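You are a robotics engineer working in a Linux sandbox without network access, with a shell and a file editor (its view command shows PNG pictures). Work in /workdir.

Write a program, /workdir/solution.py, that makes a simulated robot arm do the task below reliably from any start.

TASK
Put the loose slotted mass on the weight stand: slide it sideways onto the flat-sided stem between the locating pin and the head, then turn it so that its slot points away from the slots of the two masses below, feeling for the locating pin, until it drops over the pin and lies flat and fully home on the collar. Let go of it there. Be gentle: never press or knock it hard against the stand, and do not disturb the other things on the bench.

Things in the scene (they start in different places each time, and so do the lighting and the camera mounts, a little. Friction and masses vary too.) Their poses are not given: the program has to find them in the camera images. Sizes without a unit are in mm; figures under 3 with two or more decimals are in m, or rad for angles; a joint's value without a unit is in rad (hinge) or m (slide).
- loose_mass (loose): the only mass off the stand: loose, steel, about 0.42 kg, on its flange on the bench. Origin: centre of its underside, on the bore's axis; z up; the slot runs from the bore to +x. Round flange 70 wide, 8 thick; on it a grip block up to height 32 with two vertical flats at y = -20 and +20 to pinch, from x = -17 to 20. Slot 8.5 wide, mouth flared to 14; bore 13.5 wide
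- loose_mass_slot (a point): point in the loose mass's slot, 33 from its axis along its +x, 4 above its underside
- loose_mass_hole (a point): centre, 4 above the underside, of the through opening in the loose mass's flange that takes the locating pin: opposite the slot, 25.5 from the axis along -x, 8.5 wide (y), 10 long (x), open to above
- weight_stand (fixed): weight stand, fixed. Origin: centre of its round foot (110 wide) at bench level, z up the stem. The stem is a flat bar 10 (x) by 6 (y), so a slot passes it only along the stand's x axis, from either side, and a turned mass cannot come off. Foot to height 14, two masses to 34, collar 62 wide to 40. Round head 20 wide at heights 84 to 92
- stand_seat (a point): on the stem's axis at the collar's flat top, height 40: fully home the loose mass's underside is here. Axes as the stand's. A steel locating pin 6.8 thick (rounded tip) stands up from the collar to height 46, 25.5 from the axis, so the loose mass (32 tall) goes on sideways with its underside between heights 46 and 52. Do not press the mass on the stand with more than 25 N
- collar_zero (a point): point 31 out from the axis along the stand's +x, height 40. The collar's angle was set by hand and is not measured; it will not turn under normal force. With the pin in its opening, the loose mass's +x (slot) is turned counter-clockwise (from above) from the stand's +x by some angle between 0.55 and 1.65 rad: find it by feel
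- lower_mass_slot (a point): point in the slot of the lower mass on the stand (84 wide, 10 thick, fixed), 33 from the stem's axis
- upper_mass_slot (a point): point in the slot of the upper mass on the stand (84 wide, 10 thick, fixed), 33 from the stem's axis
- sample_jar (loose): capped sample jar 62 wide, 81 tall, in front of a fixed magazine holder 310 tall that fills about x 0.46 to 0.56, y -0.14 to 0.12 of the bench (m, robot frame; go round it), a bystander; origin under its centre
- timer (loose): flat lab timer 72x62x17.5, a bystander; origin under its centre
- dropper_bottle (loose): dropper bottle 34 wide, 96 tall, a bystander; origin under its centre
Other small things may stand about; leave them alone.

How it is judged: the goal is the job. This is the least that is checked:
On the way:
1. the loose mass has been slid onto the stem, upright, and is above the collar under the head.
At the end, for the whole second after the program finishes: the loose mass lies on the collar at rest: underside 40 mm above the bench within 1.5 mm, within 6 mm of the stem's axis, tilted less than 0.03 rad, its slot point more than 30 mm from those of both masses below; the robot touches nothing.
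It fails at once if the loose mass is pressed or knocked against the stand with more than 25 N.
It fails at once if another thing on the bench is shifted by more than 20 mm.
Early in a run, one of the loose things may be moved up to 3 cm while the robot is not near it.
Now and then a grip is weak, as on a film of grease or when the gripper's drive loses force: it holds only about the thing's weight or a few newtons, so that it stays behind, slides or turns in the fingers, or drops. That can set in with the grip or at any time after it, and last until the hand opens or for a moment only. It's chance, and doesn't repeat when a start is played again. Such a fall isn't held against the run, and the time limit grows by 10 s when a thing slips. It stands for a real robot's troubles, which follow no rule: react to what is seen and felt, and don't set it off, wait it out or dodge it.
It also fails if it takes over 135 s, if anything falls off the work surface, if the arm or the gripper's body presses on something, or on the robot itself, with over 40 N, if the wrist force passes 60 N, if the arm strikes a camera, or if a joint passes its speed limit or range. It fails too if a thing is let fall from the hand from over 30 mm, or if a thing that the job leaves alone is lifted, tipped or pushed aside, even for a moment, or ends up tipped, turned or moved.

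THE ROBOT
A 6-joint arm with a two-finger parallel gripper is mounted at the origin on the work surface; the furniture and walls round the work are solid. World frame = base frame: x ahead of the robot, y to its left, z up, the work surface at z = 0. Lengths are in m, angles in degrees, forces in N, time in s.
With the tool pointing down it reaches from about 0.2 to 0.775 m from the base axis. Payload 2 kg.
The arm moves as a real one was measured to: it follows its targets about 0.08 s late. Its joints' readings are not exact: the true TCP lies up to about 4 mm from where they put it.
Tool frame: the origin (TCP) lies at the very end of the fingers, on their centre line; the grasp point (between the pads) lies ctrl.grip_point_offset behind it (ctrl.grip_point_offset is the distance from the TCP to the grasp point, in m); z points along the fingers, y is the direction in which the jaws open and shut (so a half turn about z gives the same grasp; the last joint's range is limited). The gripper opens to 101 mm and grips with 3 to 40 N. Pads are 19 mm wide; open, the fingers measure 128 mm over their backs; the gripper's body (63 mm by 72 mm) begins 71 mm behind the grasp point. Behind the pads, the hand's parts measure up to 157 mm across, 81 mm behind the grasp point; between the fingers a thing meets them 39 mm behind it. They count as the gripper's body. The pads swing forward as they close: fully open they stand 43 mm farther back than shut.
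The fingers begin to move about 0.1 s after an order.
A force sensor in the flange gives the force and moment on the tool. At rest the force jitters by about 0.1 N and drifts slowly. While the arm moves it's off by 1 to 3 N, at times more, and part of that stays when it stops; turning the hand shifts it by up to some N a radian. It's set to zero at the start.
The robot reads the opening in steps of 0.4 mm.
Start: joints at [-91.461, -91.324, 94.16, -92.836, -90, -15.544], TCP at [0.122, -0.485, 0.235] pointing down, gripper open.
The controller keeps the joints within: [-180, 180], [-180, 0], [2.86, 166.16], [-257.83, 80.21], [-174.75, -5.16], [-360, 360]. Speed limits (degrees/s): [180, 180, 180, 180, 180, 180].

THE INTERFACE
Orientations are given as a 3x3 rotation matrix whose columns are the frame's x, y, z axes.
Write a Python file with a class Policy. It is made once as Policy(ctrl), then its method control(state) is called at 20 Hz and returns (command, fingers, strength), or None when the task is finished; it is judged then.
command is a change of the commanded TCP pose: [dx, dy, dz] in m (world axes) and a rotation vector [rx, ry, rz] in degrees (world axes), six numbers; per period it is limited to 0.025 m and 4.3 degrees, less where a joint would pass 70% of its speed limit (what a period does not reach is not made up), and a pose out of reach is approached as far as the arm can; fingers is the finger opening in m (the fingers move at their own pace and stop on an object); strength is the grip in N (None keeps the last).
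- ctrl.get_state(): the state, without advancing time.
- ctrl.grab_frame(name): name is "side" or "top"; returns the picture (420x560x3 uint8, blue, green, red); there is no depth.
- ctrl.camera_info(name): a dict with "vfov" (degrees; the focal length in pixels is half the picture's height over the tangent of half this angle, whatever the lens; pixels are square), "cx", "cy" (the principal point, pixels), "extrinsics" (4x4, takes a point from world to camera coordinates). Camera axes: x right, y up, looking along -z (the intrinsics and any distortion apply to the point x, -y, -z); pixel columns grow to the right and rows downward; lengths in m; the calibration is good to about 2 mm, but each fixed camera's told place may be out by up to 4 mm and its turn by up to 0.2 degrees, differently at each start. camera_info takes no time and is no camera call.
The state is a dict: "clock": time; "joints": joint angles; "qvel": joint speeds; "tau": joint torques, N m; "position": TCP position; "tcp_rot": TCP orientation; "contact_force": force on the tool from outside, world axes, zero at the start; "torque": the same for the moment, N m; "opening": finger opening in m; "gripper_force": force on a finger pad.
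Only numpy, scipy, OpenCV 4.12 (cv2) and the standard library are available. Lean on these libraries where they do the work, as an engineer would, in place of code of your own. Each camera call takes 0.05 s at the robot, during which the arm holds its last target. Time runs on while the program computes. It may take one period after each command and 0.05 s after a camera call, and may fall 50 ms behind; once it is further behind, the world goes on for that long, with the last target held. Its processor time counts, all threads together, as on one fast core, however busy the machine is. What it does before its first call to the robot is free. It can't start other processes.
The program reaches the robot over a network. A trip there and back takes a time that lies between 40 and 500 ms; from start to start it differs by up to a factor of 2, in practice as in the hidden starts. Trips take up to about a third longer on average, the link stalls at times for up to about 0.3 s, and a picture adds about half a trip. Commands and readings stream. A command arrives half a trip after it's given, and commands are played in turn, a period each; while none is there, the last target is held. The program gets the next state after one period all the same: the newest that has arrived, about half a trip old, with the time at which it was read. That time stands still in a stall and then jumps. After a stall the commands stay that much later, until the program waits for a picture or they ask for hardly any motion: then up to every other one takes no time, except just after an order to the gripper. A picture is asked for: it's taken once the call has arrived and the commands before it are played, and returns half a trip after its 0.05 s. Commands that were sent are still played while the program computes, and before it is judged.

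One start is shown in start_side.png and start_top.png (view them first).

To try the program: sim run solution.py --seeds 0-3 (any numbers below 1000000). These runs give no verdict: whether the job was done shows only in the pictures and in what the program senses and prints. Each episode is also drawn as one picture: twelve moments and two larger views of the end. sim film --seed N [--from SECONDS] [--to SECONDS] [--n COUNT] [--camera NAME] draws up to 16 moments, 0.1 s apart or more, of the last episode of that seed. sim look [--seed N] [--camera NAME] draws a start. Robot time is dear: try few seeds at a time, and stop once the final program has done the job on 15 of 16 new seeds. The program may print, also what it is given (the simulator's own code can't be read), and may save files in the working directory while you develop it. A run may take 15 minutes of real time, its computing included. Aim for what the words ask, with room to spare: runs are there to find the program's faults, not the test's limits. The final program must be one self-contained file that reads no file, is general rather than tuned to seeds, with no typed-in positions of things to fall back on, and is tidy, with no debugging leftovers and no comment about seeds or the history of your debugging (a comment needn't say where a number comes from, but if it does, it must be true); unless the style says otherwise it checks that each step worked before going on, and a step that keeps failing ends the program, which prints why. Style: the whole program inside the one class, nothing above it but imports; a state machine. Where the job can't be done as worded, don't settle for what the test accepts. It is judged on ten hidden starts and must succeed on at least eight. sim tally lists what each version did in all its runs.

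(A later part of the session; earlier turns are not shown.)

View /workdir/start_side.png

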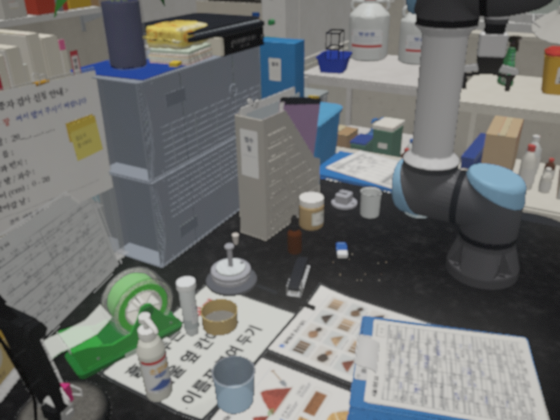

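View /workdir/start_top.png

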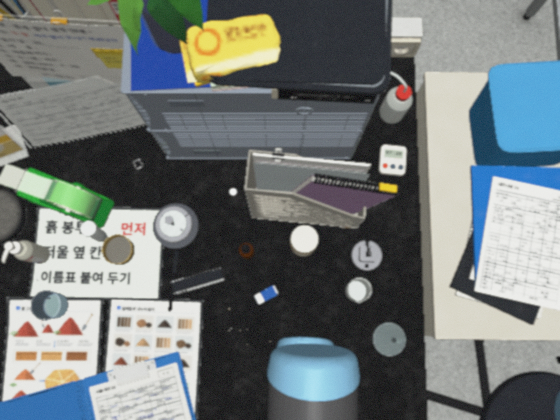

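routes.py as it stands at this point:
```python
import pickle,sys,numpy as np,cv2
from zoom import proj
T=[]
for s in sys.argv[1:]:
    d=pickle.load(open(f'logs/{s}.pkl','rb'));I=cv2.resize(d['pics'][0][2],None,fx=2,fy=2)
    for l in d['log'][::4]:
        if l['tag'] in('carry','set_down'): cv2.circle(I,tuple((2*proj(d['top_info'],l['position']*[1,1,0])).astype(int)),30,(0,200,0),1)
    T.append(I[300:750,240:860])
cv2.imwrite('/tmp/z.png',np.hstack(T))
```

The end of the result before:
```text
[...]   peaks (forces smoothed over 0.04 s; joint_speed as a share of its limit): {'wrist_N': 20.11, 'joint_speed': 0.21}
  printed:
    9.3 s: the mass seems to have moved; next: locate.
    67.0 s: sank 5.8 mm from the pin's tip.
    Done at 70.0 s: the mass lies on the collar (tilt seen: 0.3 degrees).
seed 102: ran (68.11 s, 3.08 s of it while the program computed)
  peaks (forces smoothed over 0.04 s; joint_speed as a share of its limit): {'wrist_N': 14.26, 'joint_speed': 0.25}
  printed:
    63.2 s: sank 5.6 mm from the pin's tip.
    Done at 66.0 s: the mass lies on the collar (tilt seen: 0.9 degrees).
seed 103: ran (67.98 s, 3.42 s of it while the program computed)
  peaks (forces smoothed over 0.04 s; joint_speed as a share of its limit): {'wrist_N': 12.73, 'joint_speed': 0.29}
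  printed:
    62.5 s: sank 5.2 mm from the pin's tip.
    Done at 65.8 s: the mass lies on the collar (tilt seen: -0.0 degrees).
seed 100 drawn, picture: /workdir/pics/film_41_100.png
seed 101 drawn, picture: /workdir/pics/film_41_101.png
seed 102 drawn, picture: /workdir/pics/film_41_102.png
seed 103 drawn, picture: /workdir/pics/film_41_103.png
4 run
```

```bash
cd /workdir; sim run solution.py --seeds 104-109 | grep -v 'drawn\|printed'
```

View /workdir/pics/film_41_101.png

```text
seed 104: ran (71.48 s, 3.43 s of it while the program computed)
  peaks (forces smoothed over 0.04 s; joint_speed as a share of its limit): {'wrist_N': 15.23, 'joint_speed': 0.28}
    9.5 s: the mass seems to have moved; next: locate.
    66.4 s: sank 5.7 mm from the pin's tip.
    Done at 69.5 s: the mass lies on the collar (tilt seen: -0.1 degrees).
seed 105: ran (63.66 s, 3.21 s of it while the program computed)
  peaks (forces smoothed over 0.04 s; joint_speed as a share of its limit): {'wrist_N': 14.35, 'joint_speed': 0.28}
    58.7 s: sank 5.7 mm from the pin's tip.
    Done at 61.6 s: the mass lies on the collar (tilt seen: -0.2 degrees).
seed 106: ran (81.7 s, 3.21 s of it while the program computed)
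  peaks (forces smoothed over 0.04 s; joint_speed as a share of its limit): {'wrist_N': 12.02, 'joint_speed': 0.25}
    42.2 s: the stem's flats jam in the slot; next: line_up.
    76.2 s: sank 2.4 mm from the pin's tip.
    Done at 79.4 s: the mass lies on the collar (tilt seen: -0.9 degrees).
seed 107: ran (85.56 s, 4.07 s of it while the program computed)
  peaks (forces smoothed over 0.04 s; joint_speed as a share of its limit): {'wrist_N': 14.29, 'joint_speed': 0.22}
    9.0 s: the mass seems to have moved; next: locate.
    15.7 s: the mass seems to have moved; next: locate.
    50.3 s: the stem's flats jam in the slot; next: line_up.
    80.7 s: sank 5.8 mm from the pin's tip.
    Done at 83.5 s: the mass lies on the collar (tilt seen: -0.5 degrees).
seed 108: ran (68.06 s, 2.97 s of it while the program computed)
  peaks (forces smoothed over 0.04 s; joint_speed as a share of its limit): {'wrist_N': 13.53, 'joint_speed': 0.28}
    62.8 s: sank 5.8 mm from the pin's tip.
    Done at 65.8 s: the mass lies on the collar (tilt seen: -1.4 degrees).
seed 109: ran (85.81 s, 3.52 s of it while the program computed)
  peaks (forces smoothed over 0.04 s; joint_speed as a share of its limit): {'wrist_N': 18.27, 'joint_speed': 0.26}
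    10.1 s: the mass seems to have moved; next: locate.
    80.5 s: sank 5.7 mm from the pin's tip.
    Done at 83.6 s: the mass lies on the collar (tilt seen: -0.6 degrees).
6 run
```

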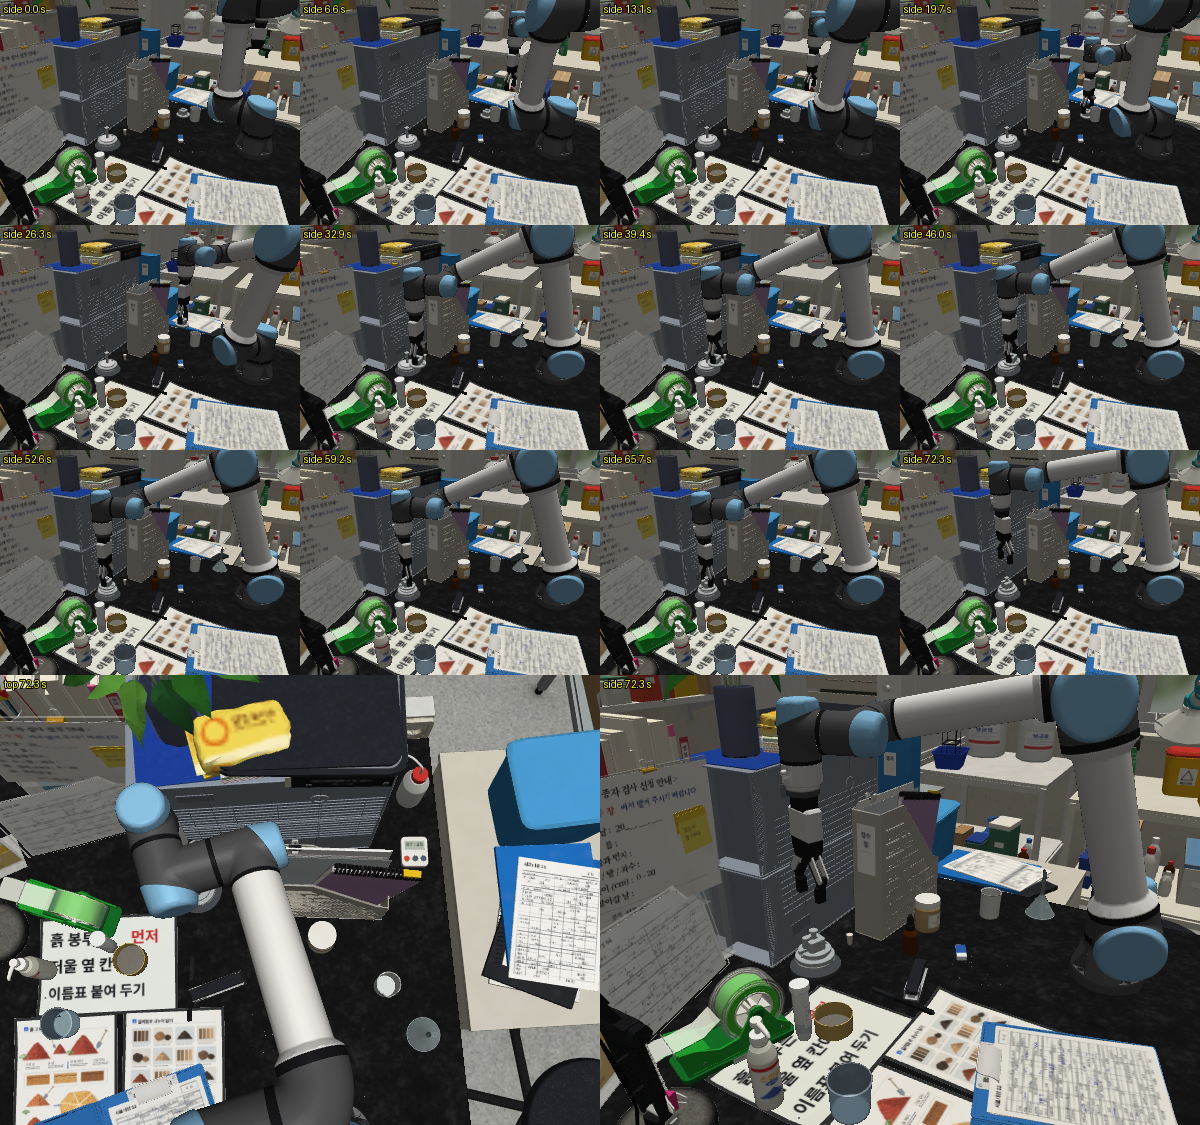

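```bash
cd /workdir; sim run solution.py --seeds 110-115 | grep -v 'drawn\|printed'; python3 - <<'E'
import cv2,glob,numpy as np
T=[];ref=cv2.imread('pics/film_41_101.png')[922:982,786:846]
for s in range(100,116):
    f=cv2.imread(glob.glob(f'pics/film_*_{s}.png')[0]);R=f[870:1040,740:920]
    x,y=cv2.minMaxLoc(cv2.matchTemplate(R,ref,cv2.TM_CCOEFF_NORMED))[3]
    I=cv2.resize(f[870+y-3:870+y+62,740+x-3:740+x+62],(360,360),interpolation=2);cv2.putText(I,str(s),(5,22),0,.7,(0,255,255),2);T.append(I)
cv2.imwrite('/tmp/z.png',np.vstack([np.hstack(T[i:i+4]) for i in range(0,16,4)]))
E
```

View /tmp/z.png

```text
seed 110: ran (93.87 s, 3.51 s of it while the program computed)
  peaks (forces smoothed over 0.04 s; joint_speed as a share of its limit): {'wrist_N': 12.13, 'joint_speed': 0.25}
    9.7 s: the mass seems to have moved; next: locate.
    50.7 s: the stem's flats jam in the slot; next: line_up.
    88.1 s: sank 5.7 mm from the pin's tip.
    Done at 91.3 s: the mass lies on the collar (tilt seen: -1.1 degrees).
seed 111: ran (85.89 s, 2.89 s of it while the program computed)
  peaks (forces smoothed over 0.04 s; joint_speed as a share of its limit): {'wrist_N': 14.15, 'joint_speed': 0.28}
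    45.9 s: the stem's flats jam in the slot; next: line_up.
    80.5 s: sank 5.7 mm from the pin's tip.
    Done at 83.7 s: the mass lies on the collar (tilt seen: -1.2 degrees).
seed 112: ran (88.84 s, 3.52 s of it while the program computed)
  peaks (forces smoothed over 0.04 s; joint_speed as a share of its limit): {'wrist_N': 14.19, 'joint_speed': 0.23}
    9.4 s: the mass seems to have moved; next: locate.
    47.4 s: the stem's flats jam in the slot; next: line_up.
    83.3 s: sank 5.7 mm from the pin's tip.
    Done at 86.5 s: the mass lies on the collar (tilt seen: -0.8 degrees).
seed 113: ran (88.78 s, 4.21 s of it while the program computed)
  peaks (forces smoothed over 0.04 s; joint_speed as a share of its limit): {'wrist_N': 17.33, 'joint_speed': 0.29}
    9.8 s: the mass seems to have moved; next: locate.
    27.4 s: the mass slipped out of the fingers; next: locate.
    83.6 s: sank 5.7 mm from the pin's tip.
    Done at 86.6 s: the mass lies on the collar (tilt seen: -1.5 degrees).
seed 114: stopped at 20.75 s: the force at the wrist passed 60 N (20.75 s, 2.7 s of it while the program computed)
  peaks (forces smoothed over 0.04 s; joint_speed as a share of its limit): {'wrist_N': 69.32, 'joint_speed': 0.29}
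    14.5 s: the fingers met something on the way down; next: locate.
seed 115: ran (75.84 s, 3.77 s of it while the program computed)
  peaks (forces smoothed over 0.04 s; joint_speed as a share of its limit): {'wrist_N': 13.93, 'joint_speed': 0.29}
    9.7 s: the mass seems to have moved; next: locate.
    24.5 s: the grip is weak; next: pinch.
    27.2 s: the grip is weak; next: pinch.
    70.8 s: sank 5.8 mm from the pin's tip.
    Done at 73.8 s: the mass lies on the collar (tilt seen: -0.8 degrees).
6 run
```

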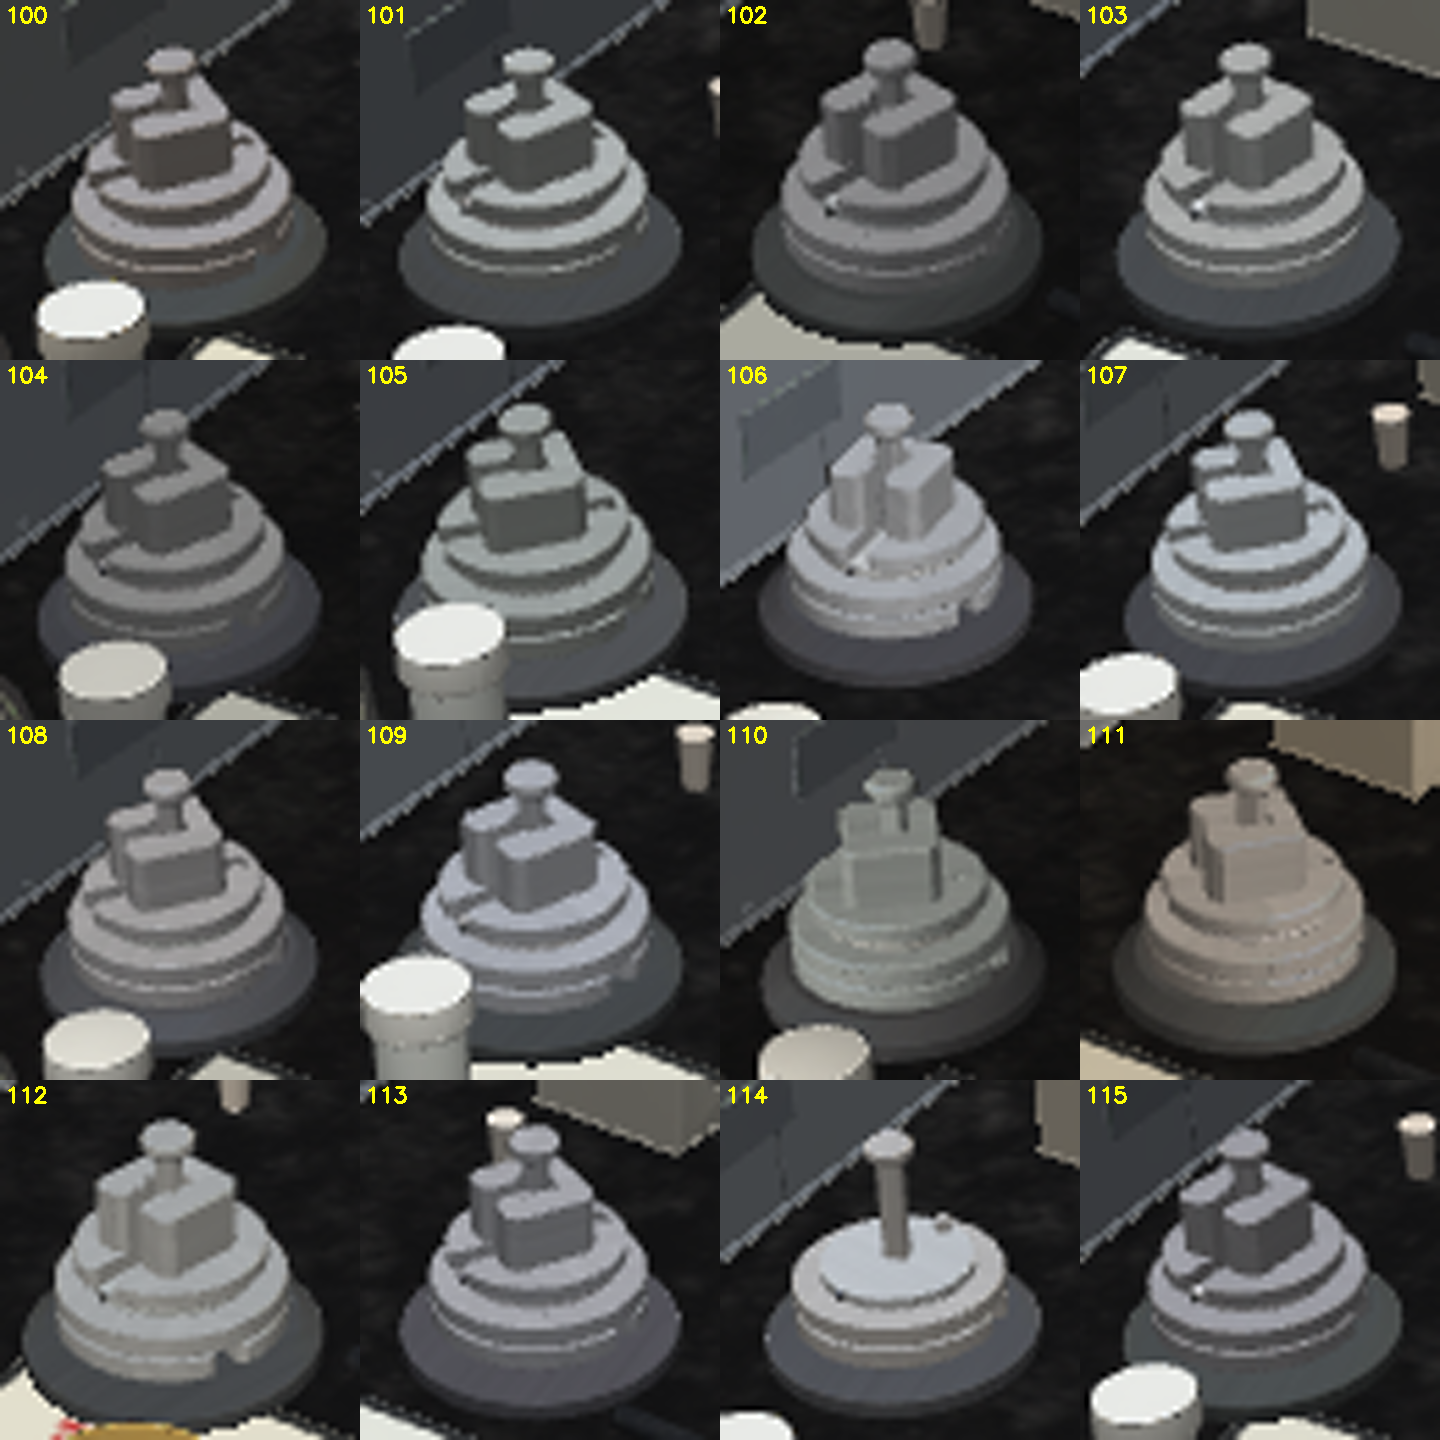

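```bash
cd /workdir; sim film --seed 114 --from 14.4 --to 20.7 --n 4 --camera side; sim film --seed 114 --from 14.4 --to 20.7 --n 4 --camera top; python3 -c "
import cv2,glob,numpy as np
a,b=[cv2.imread(f) for f in sorted(glob.glob('pics/part_*_114.png'))]
c=lambda I,x,y:np.hstack([cv2.resize(I[j+y:j+y+150,i+x:i+x+150],(450,450),interpolation=2) for j in (0,450) for i in (0,600)])
cv2.imwrite('/tmp/z.png',np.vstack([c(a,280,110),c(b,310,190)]))"; cp pics/film_*_114.png /tmp/f.png
```

View /tmp/z.png

View /tmp/f.png

```text
picture: /workdir/pics/part_4_114.png
picture: /workdir/pics/part_5_114.png
```

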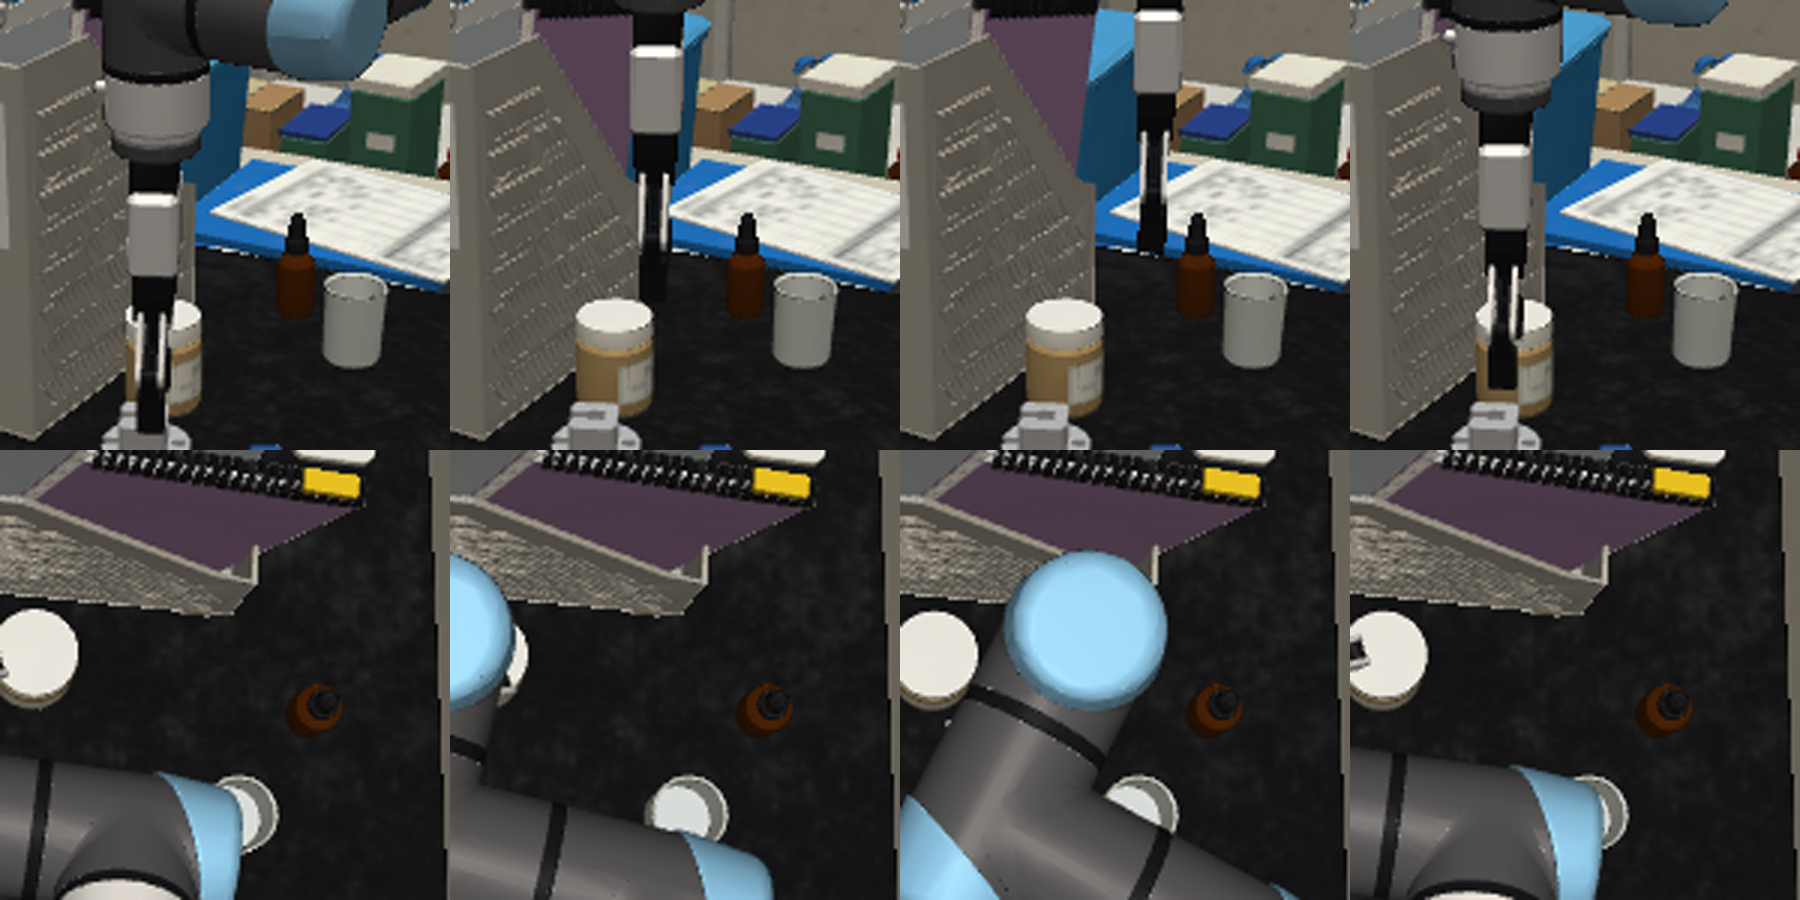

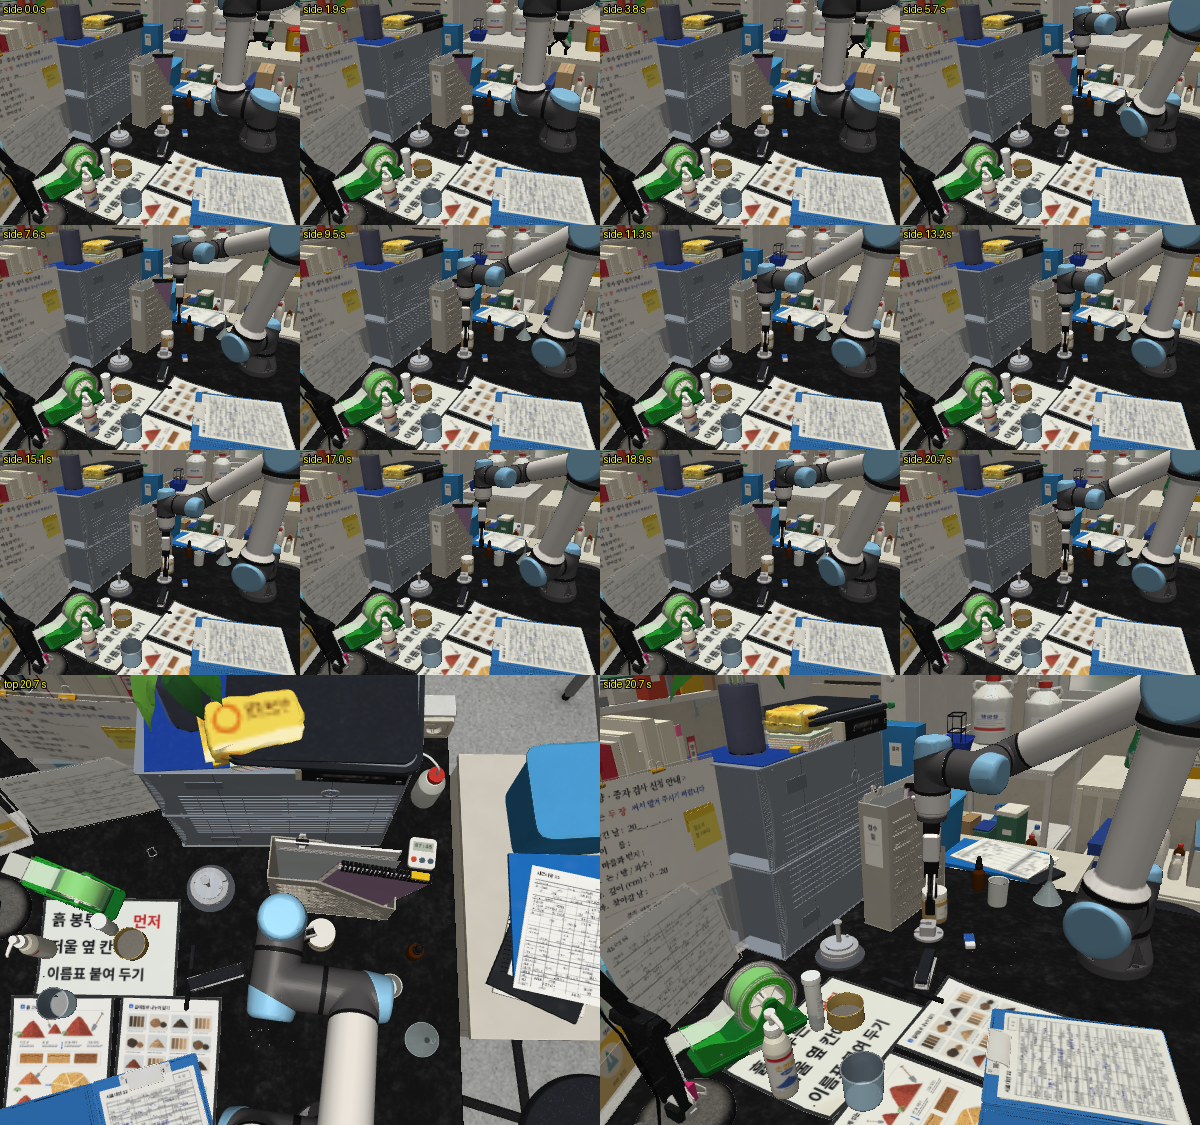

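```bash
cd /workdir; for s in $(seq 100 115); do sim film --seed $s --n 2 --camera side | awk '{print $2}' | xargs -I{} cp {} /tmp/se_$s.png; done; sim film --seed 113 --from 25.5 --to 28 --n 12 --camera side | awk '{print $2}' | xargs -I{} cp {} /tmp/f.png; python3 - <<'E'
import cv2,numpy as np
T=[]
for s in range(100,116):
    I=cv2.imread(f'/tmp/se_{s}.png');w=I.shape[1]//2;a,b=I[:450,:w],I[:450,w:]
    D=(b*.7).astype('u1');D[cv2.absdiff(a,b).max(2)>35]=(0,0,255);D=cv2.resize(D[170:400,150:480],None,fx=1.35,fy=1.35);cv2.putText(D,str(s),(5,22),0,.7,(0,255,255),2);T.append(D)
cv2.imwrite('/tmp/z.png',np.vstack([np.hstack(T[i:i+4]) for i in range(0,16,4)]))
E
sim tally | tail -8; grep -n '_dbg\|_show\|pickle\|seed\|open(' solution.py; grep -n '^[^ ]' solution.py; wc -l solution.py
```

View /tmp/z.png

View /tmp/f.png

```text
version 12, fault.py: 1 runs, on seeds 7; peak wrist force 13 N, highest fall 76 mm, largest shift of a thing to be left alone 0 mm
version 13, fault.py: 1 runs, on seeds 10; peak wrist force 14 N, highest fall 8 mm, largest shift of a thing to be left alone 0 mm
version 14, fault.py: 1 runs, on seeds 8; peak wrist force 27 N, highest fall 0 mm, largest shift of a thing to be left alone 0 mm
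version 15, fault.py: 1 runs, on seeds 7; peak wrist force 55 N, highest fall 84 mm, largest shift of a thing to be left alone 0 mm
version 16, fault.py: 1 runs, on seeds 8; peak wrist force 13 N, highest fall 1 mm, largest shift of a thing to be left alone 0 mm
version 17, fault.py: 1 runs, on seeds 12; peak wrist force 13 N, highest fall 0 mm, largest shift of a thing to be left alone 0 mm
version 18, fault.py: 1 runs, on seeds 7; peak wrist force 17 N, highest fall 78 mm, largest shift of a thing to be left alone 0 mm
version 19, solution.py as it stands: 16 runs, on seeds 100-115; peak wrist force 69 N, highest fall 85 mm, largest shift of a thing to be left alone 1 mm
1:from collections import Counter, deque
2:from itertools import product
3:from types import SimpleNamespace
5:import cv2
6:import numpy as np
7:from scipy import ndimage, sparse
8:from scipy.optimize import least_squares
9:from scipy.sparse.csgraph import dijkstra
10:from scipy.spatial.transform import Rotation
13:class Policy:
920 solution.py
```

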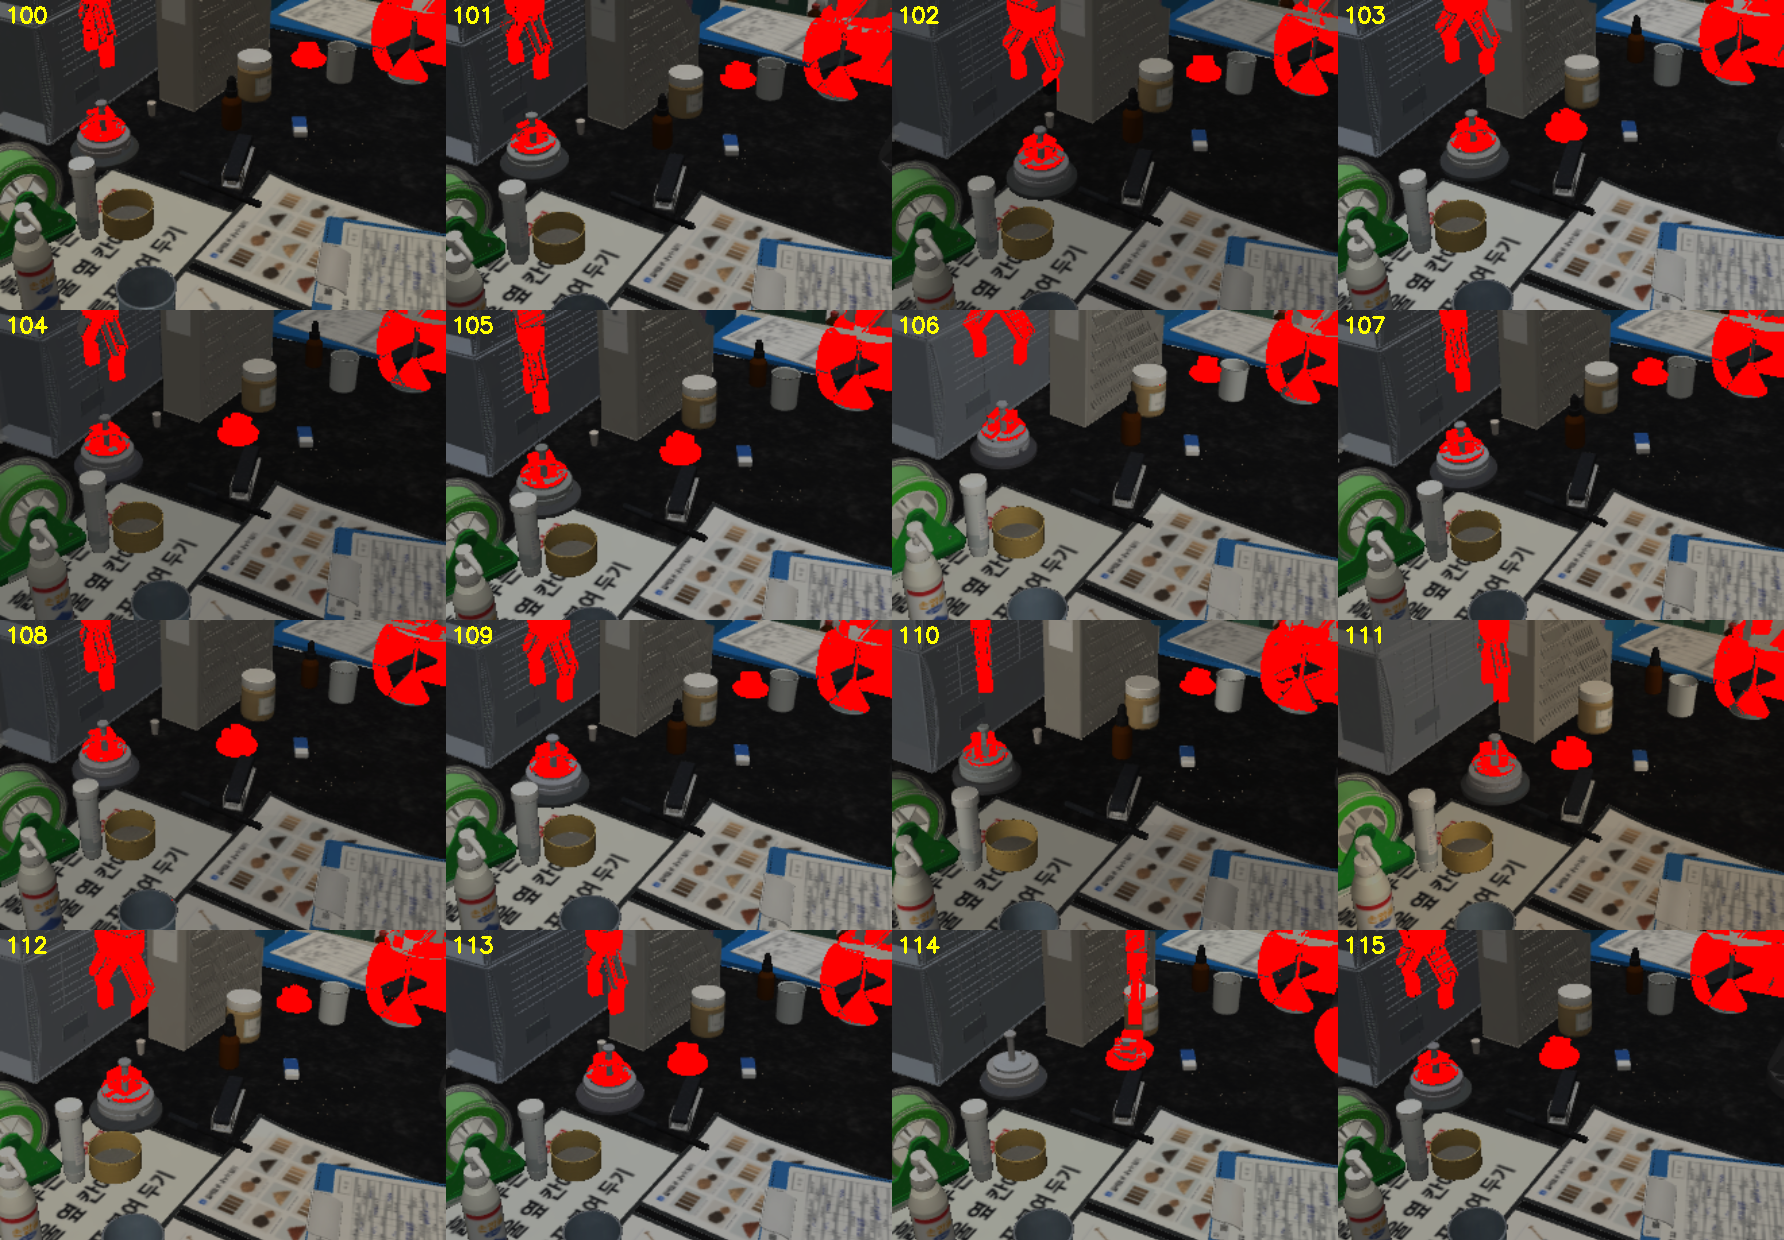

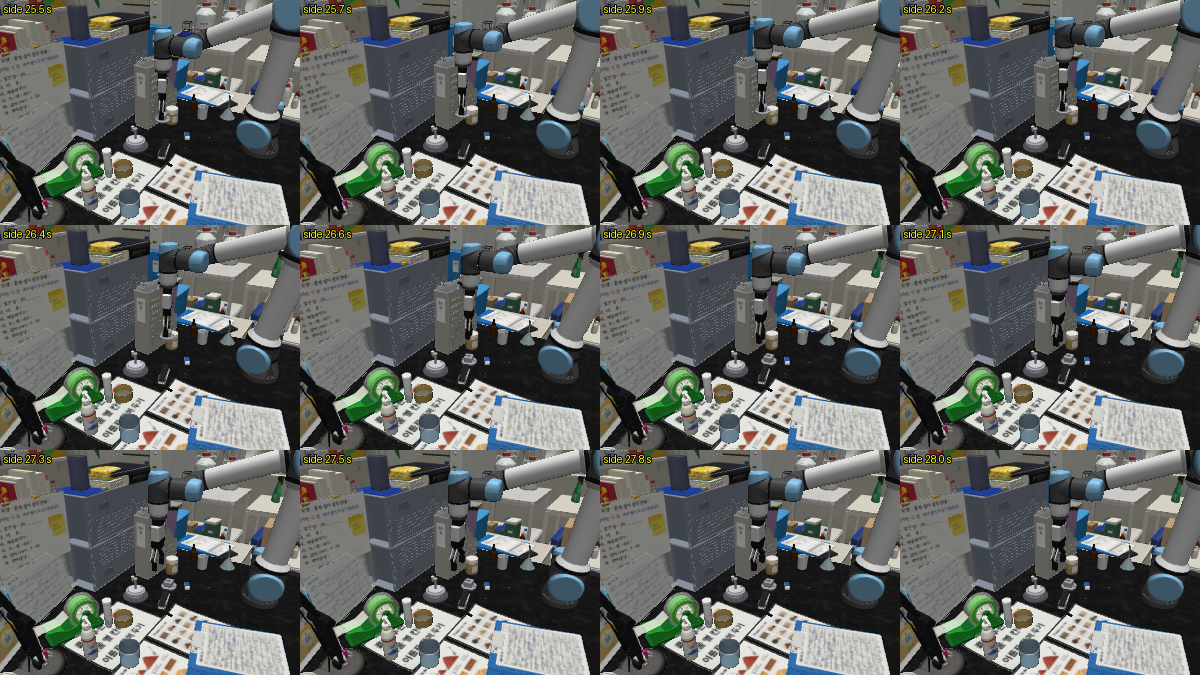

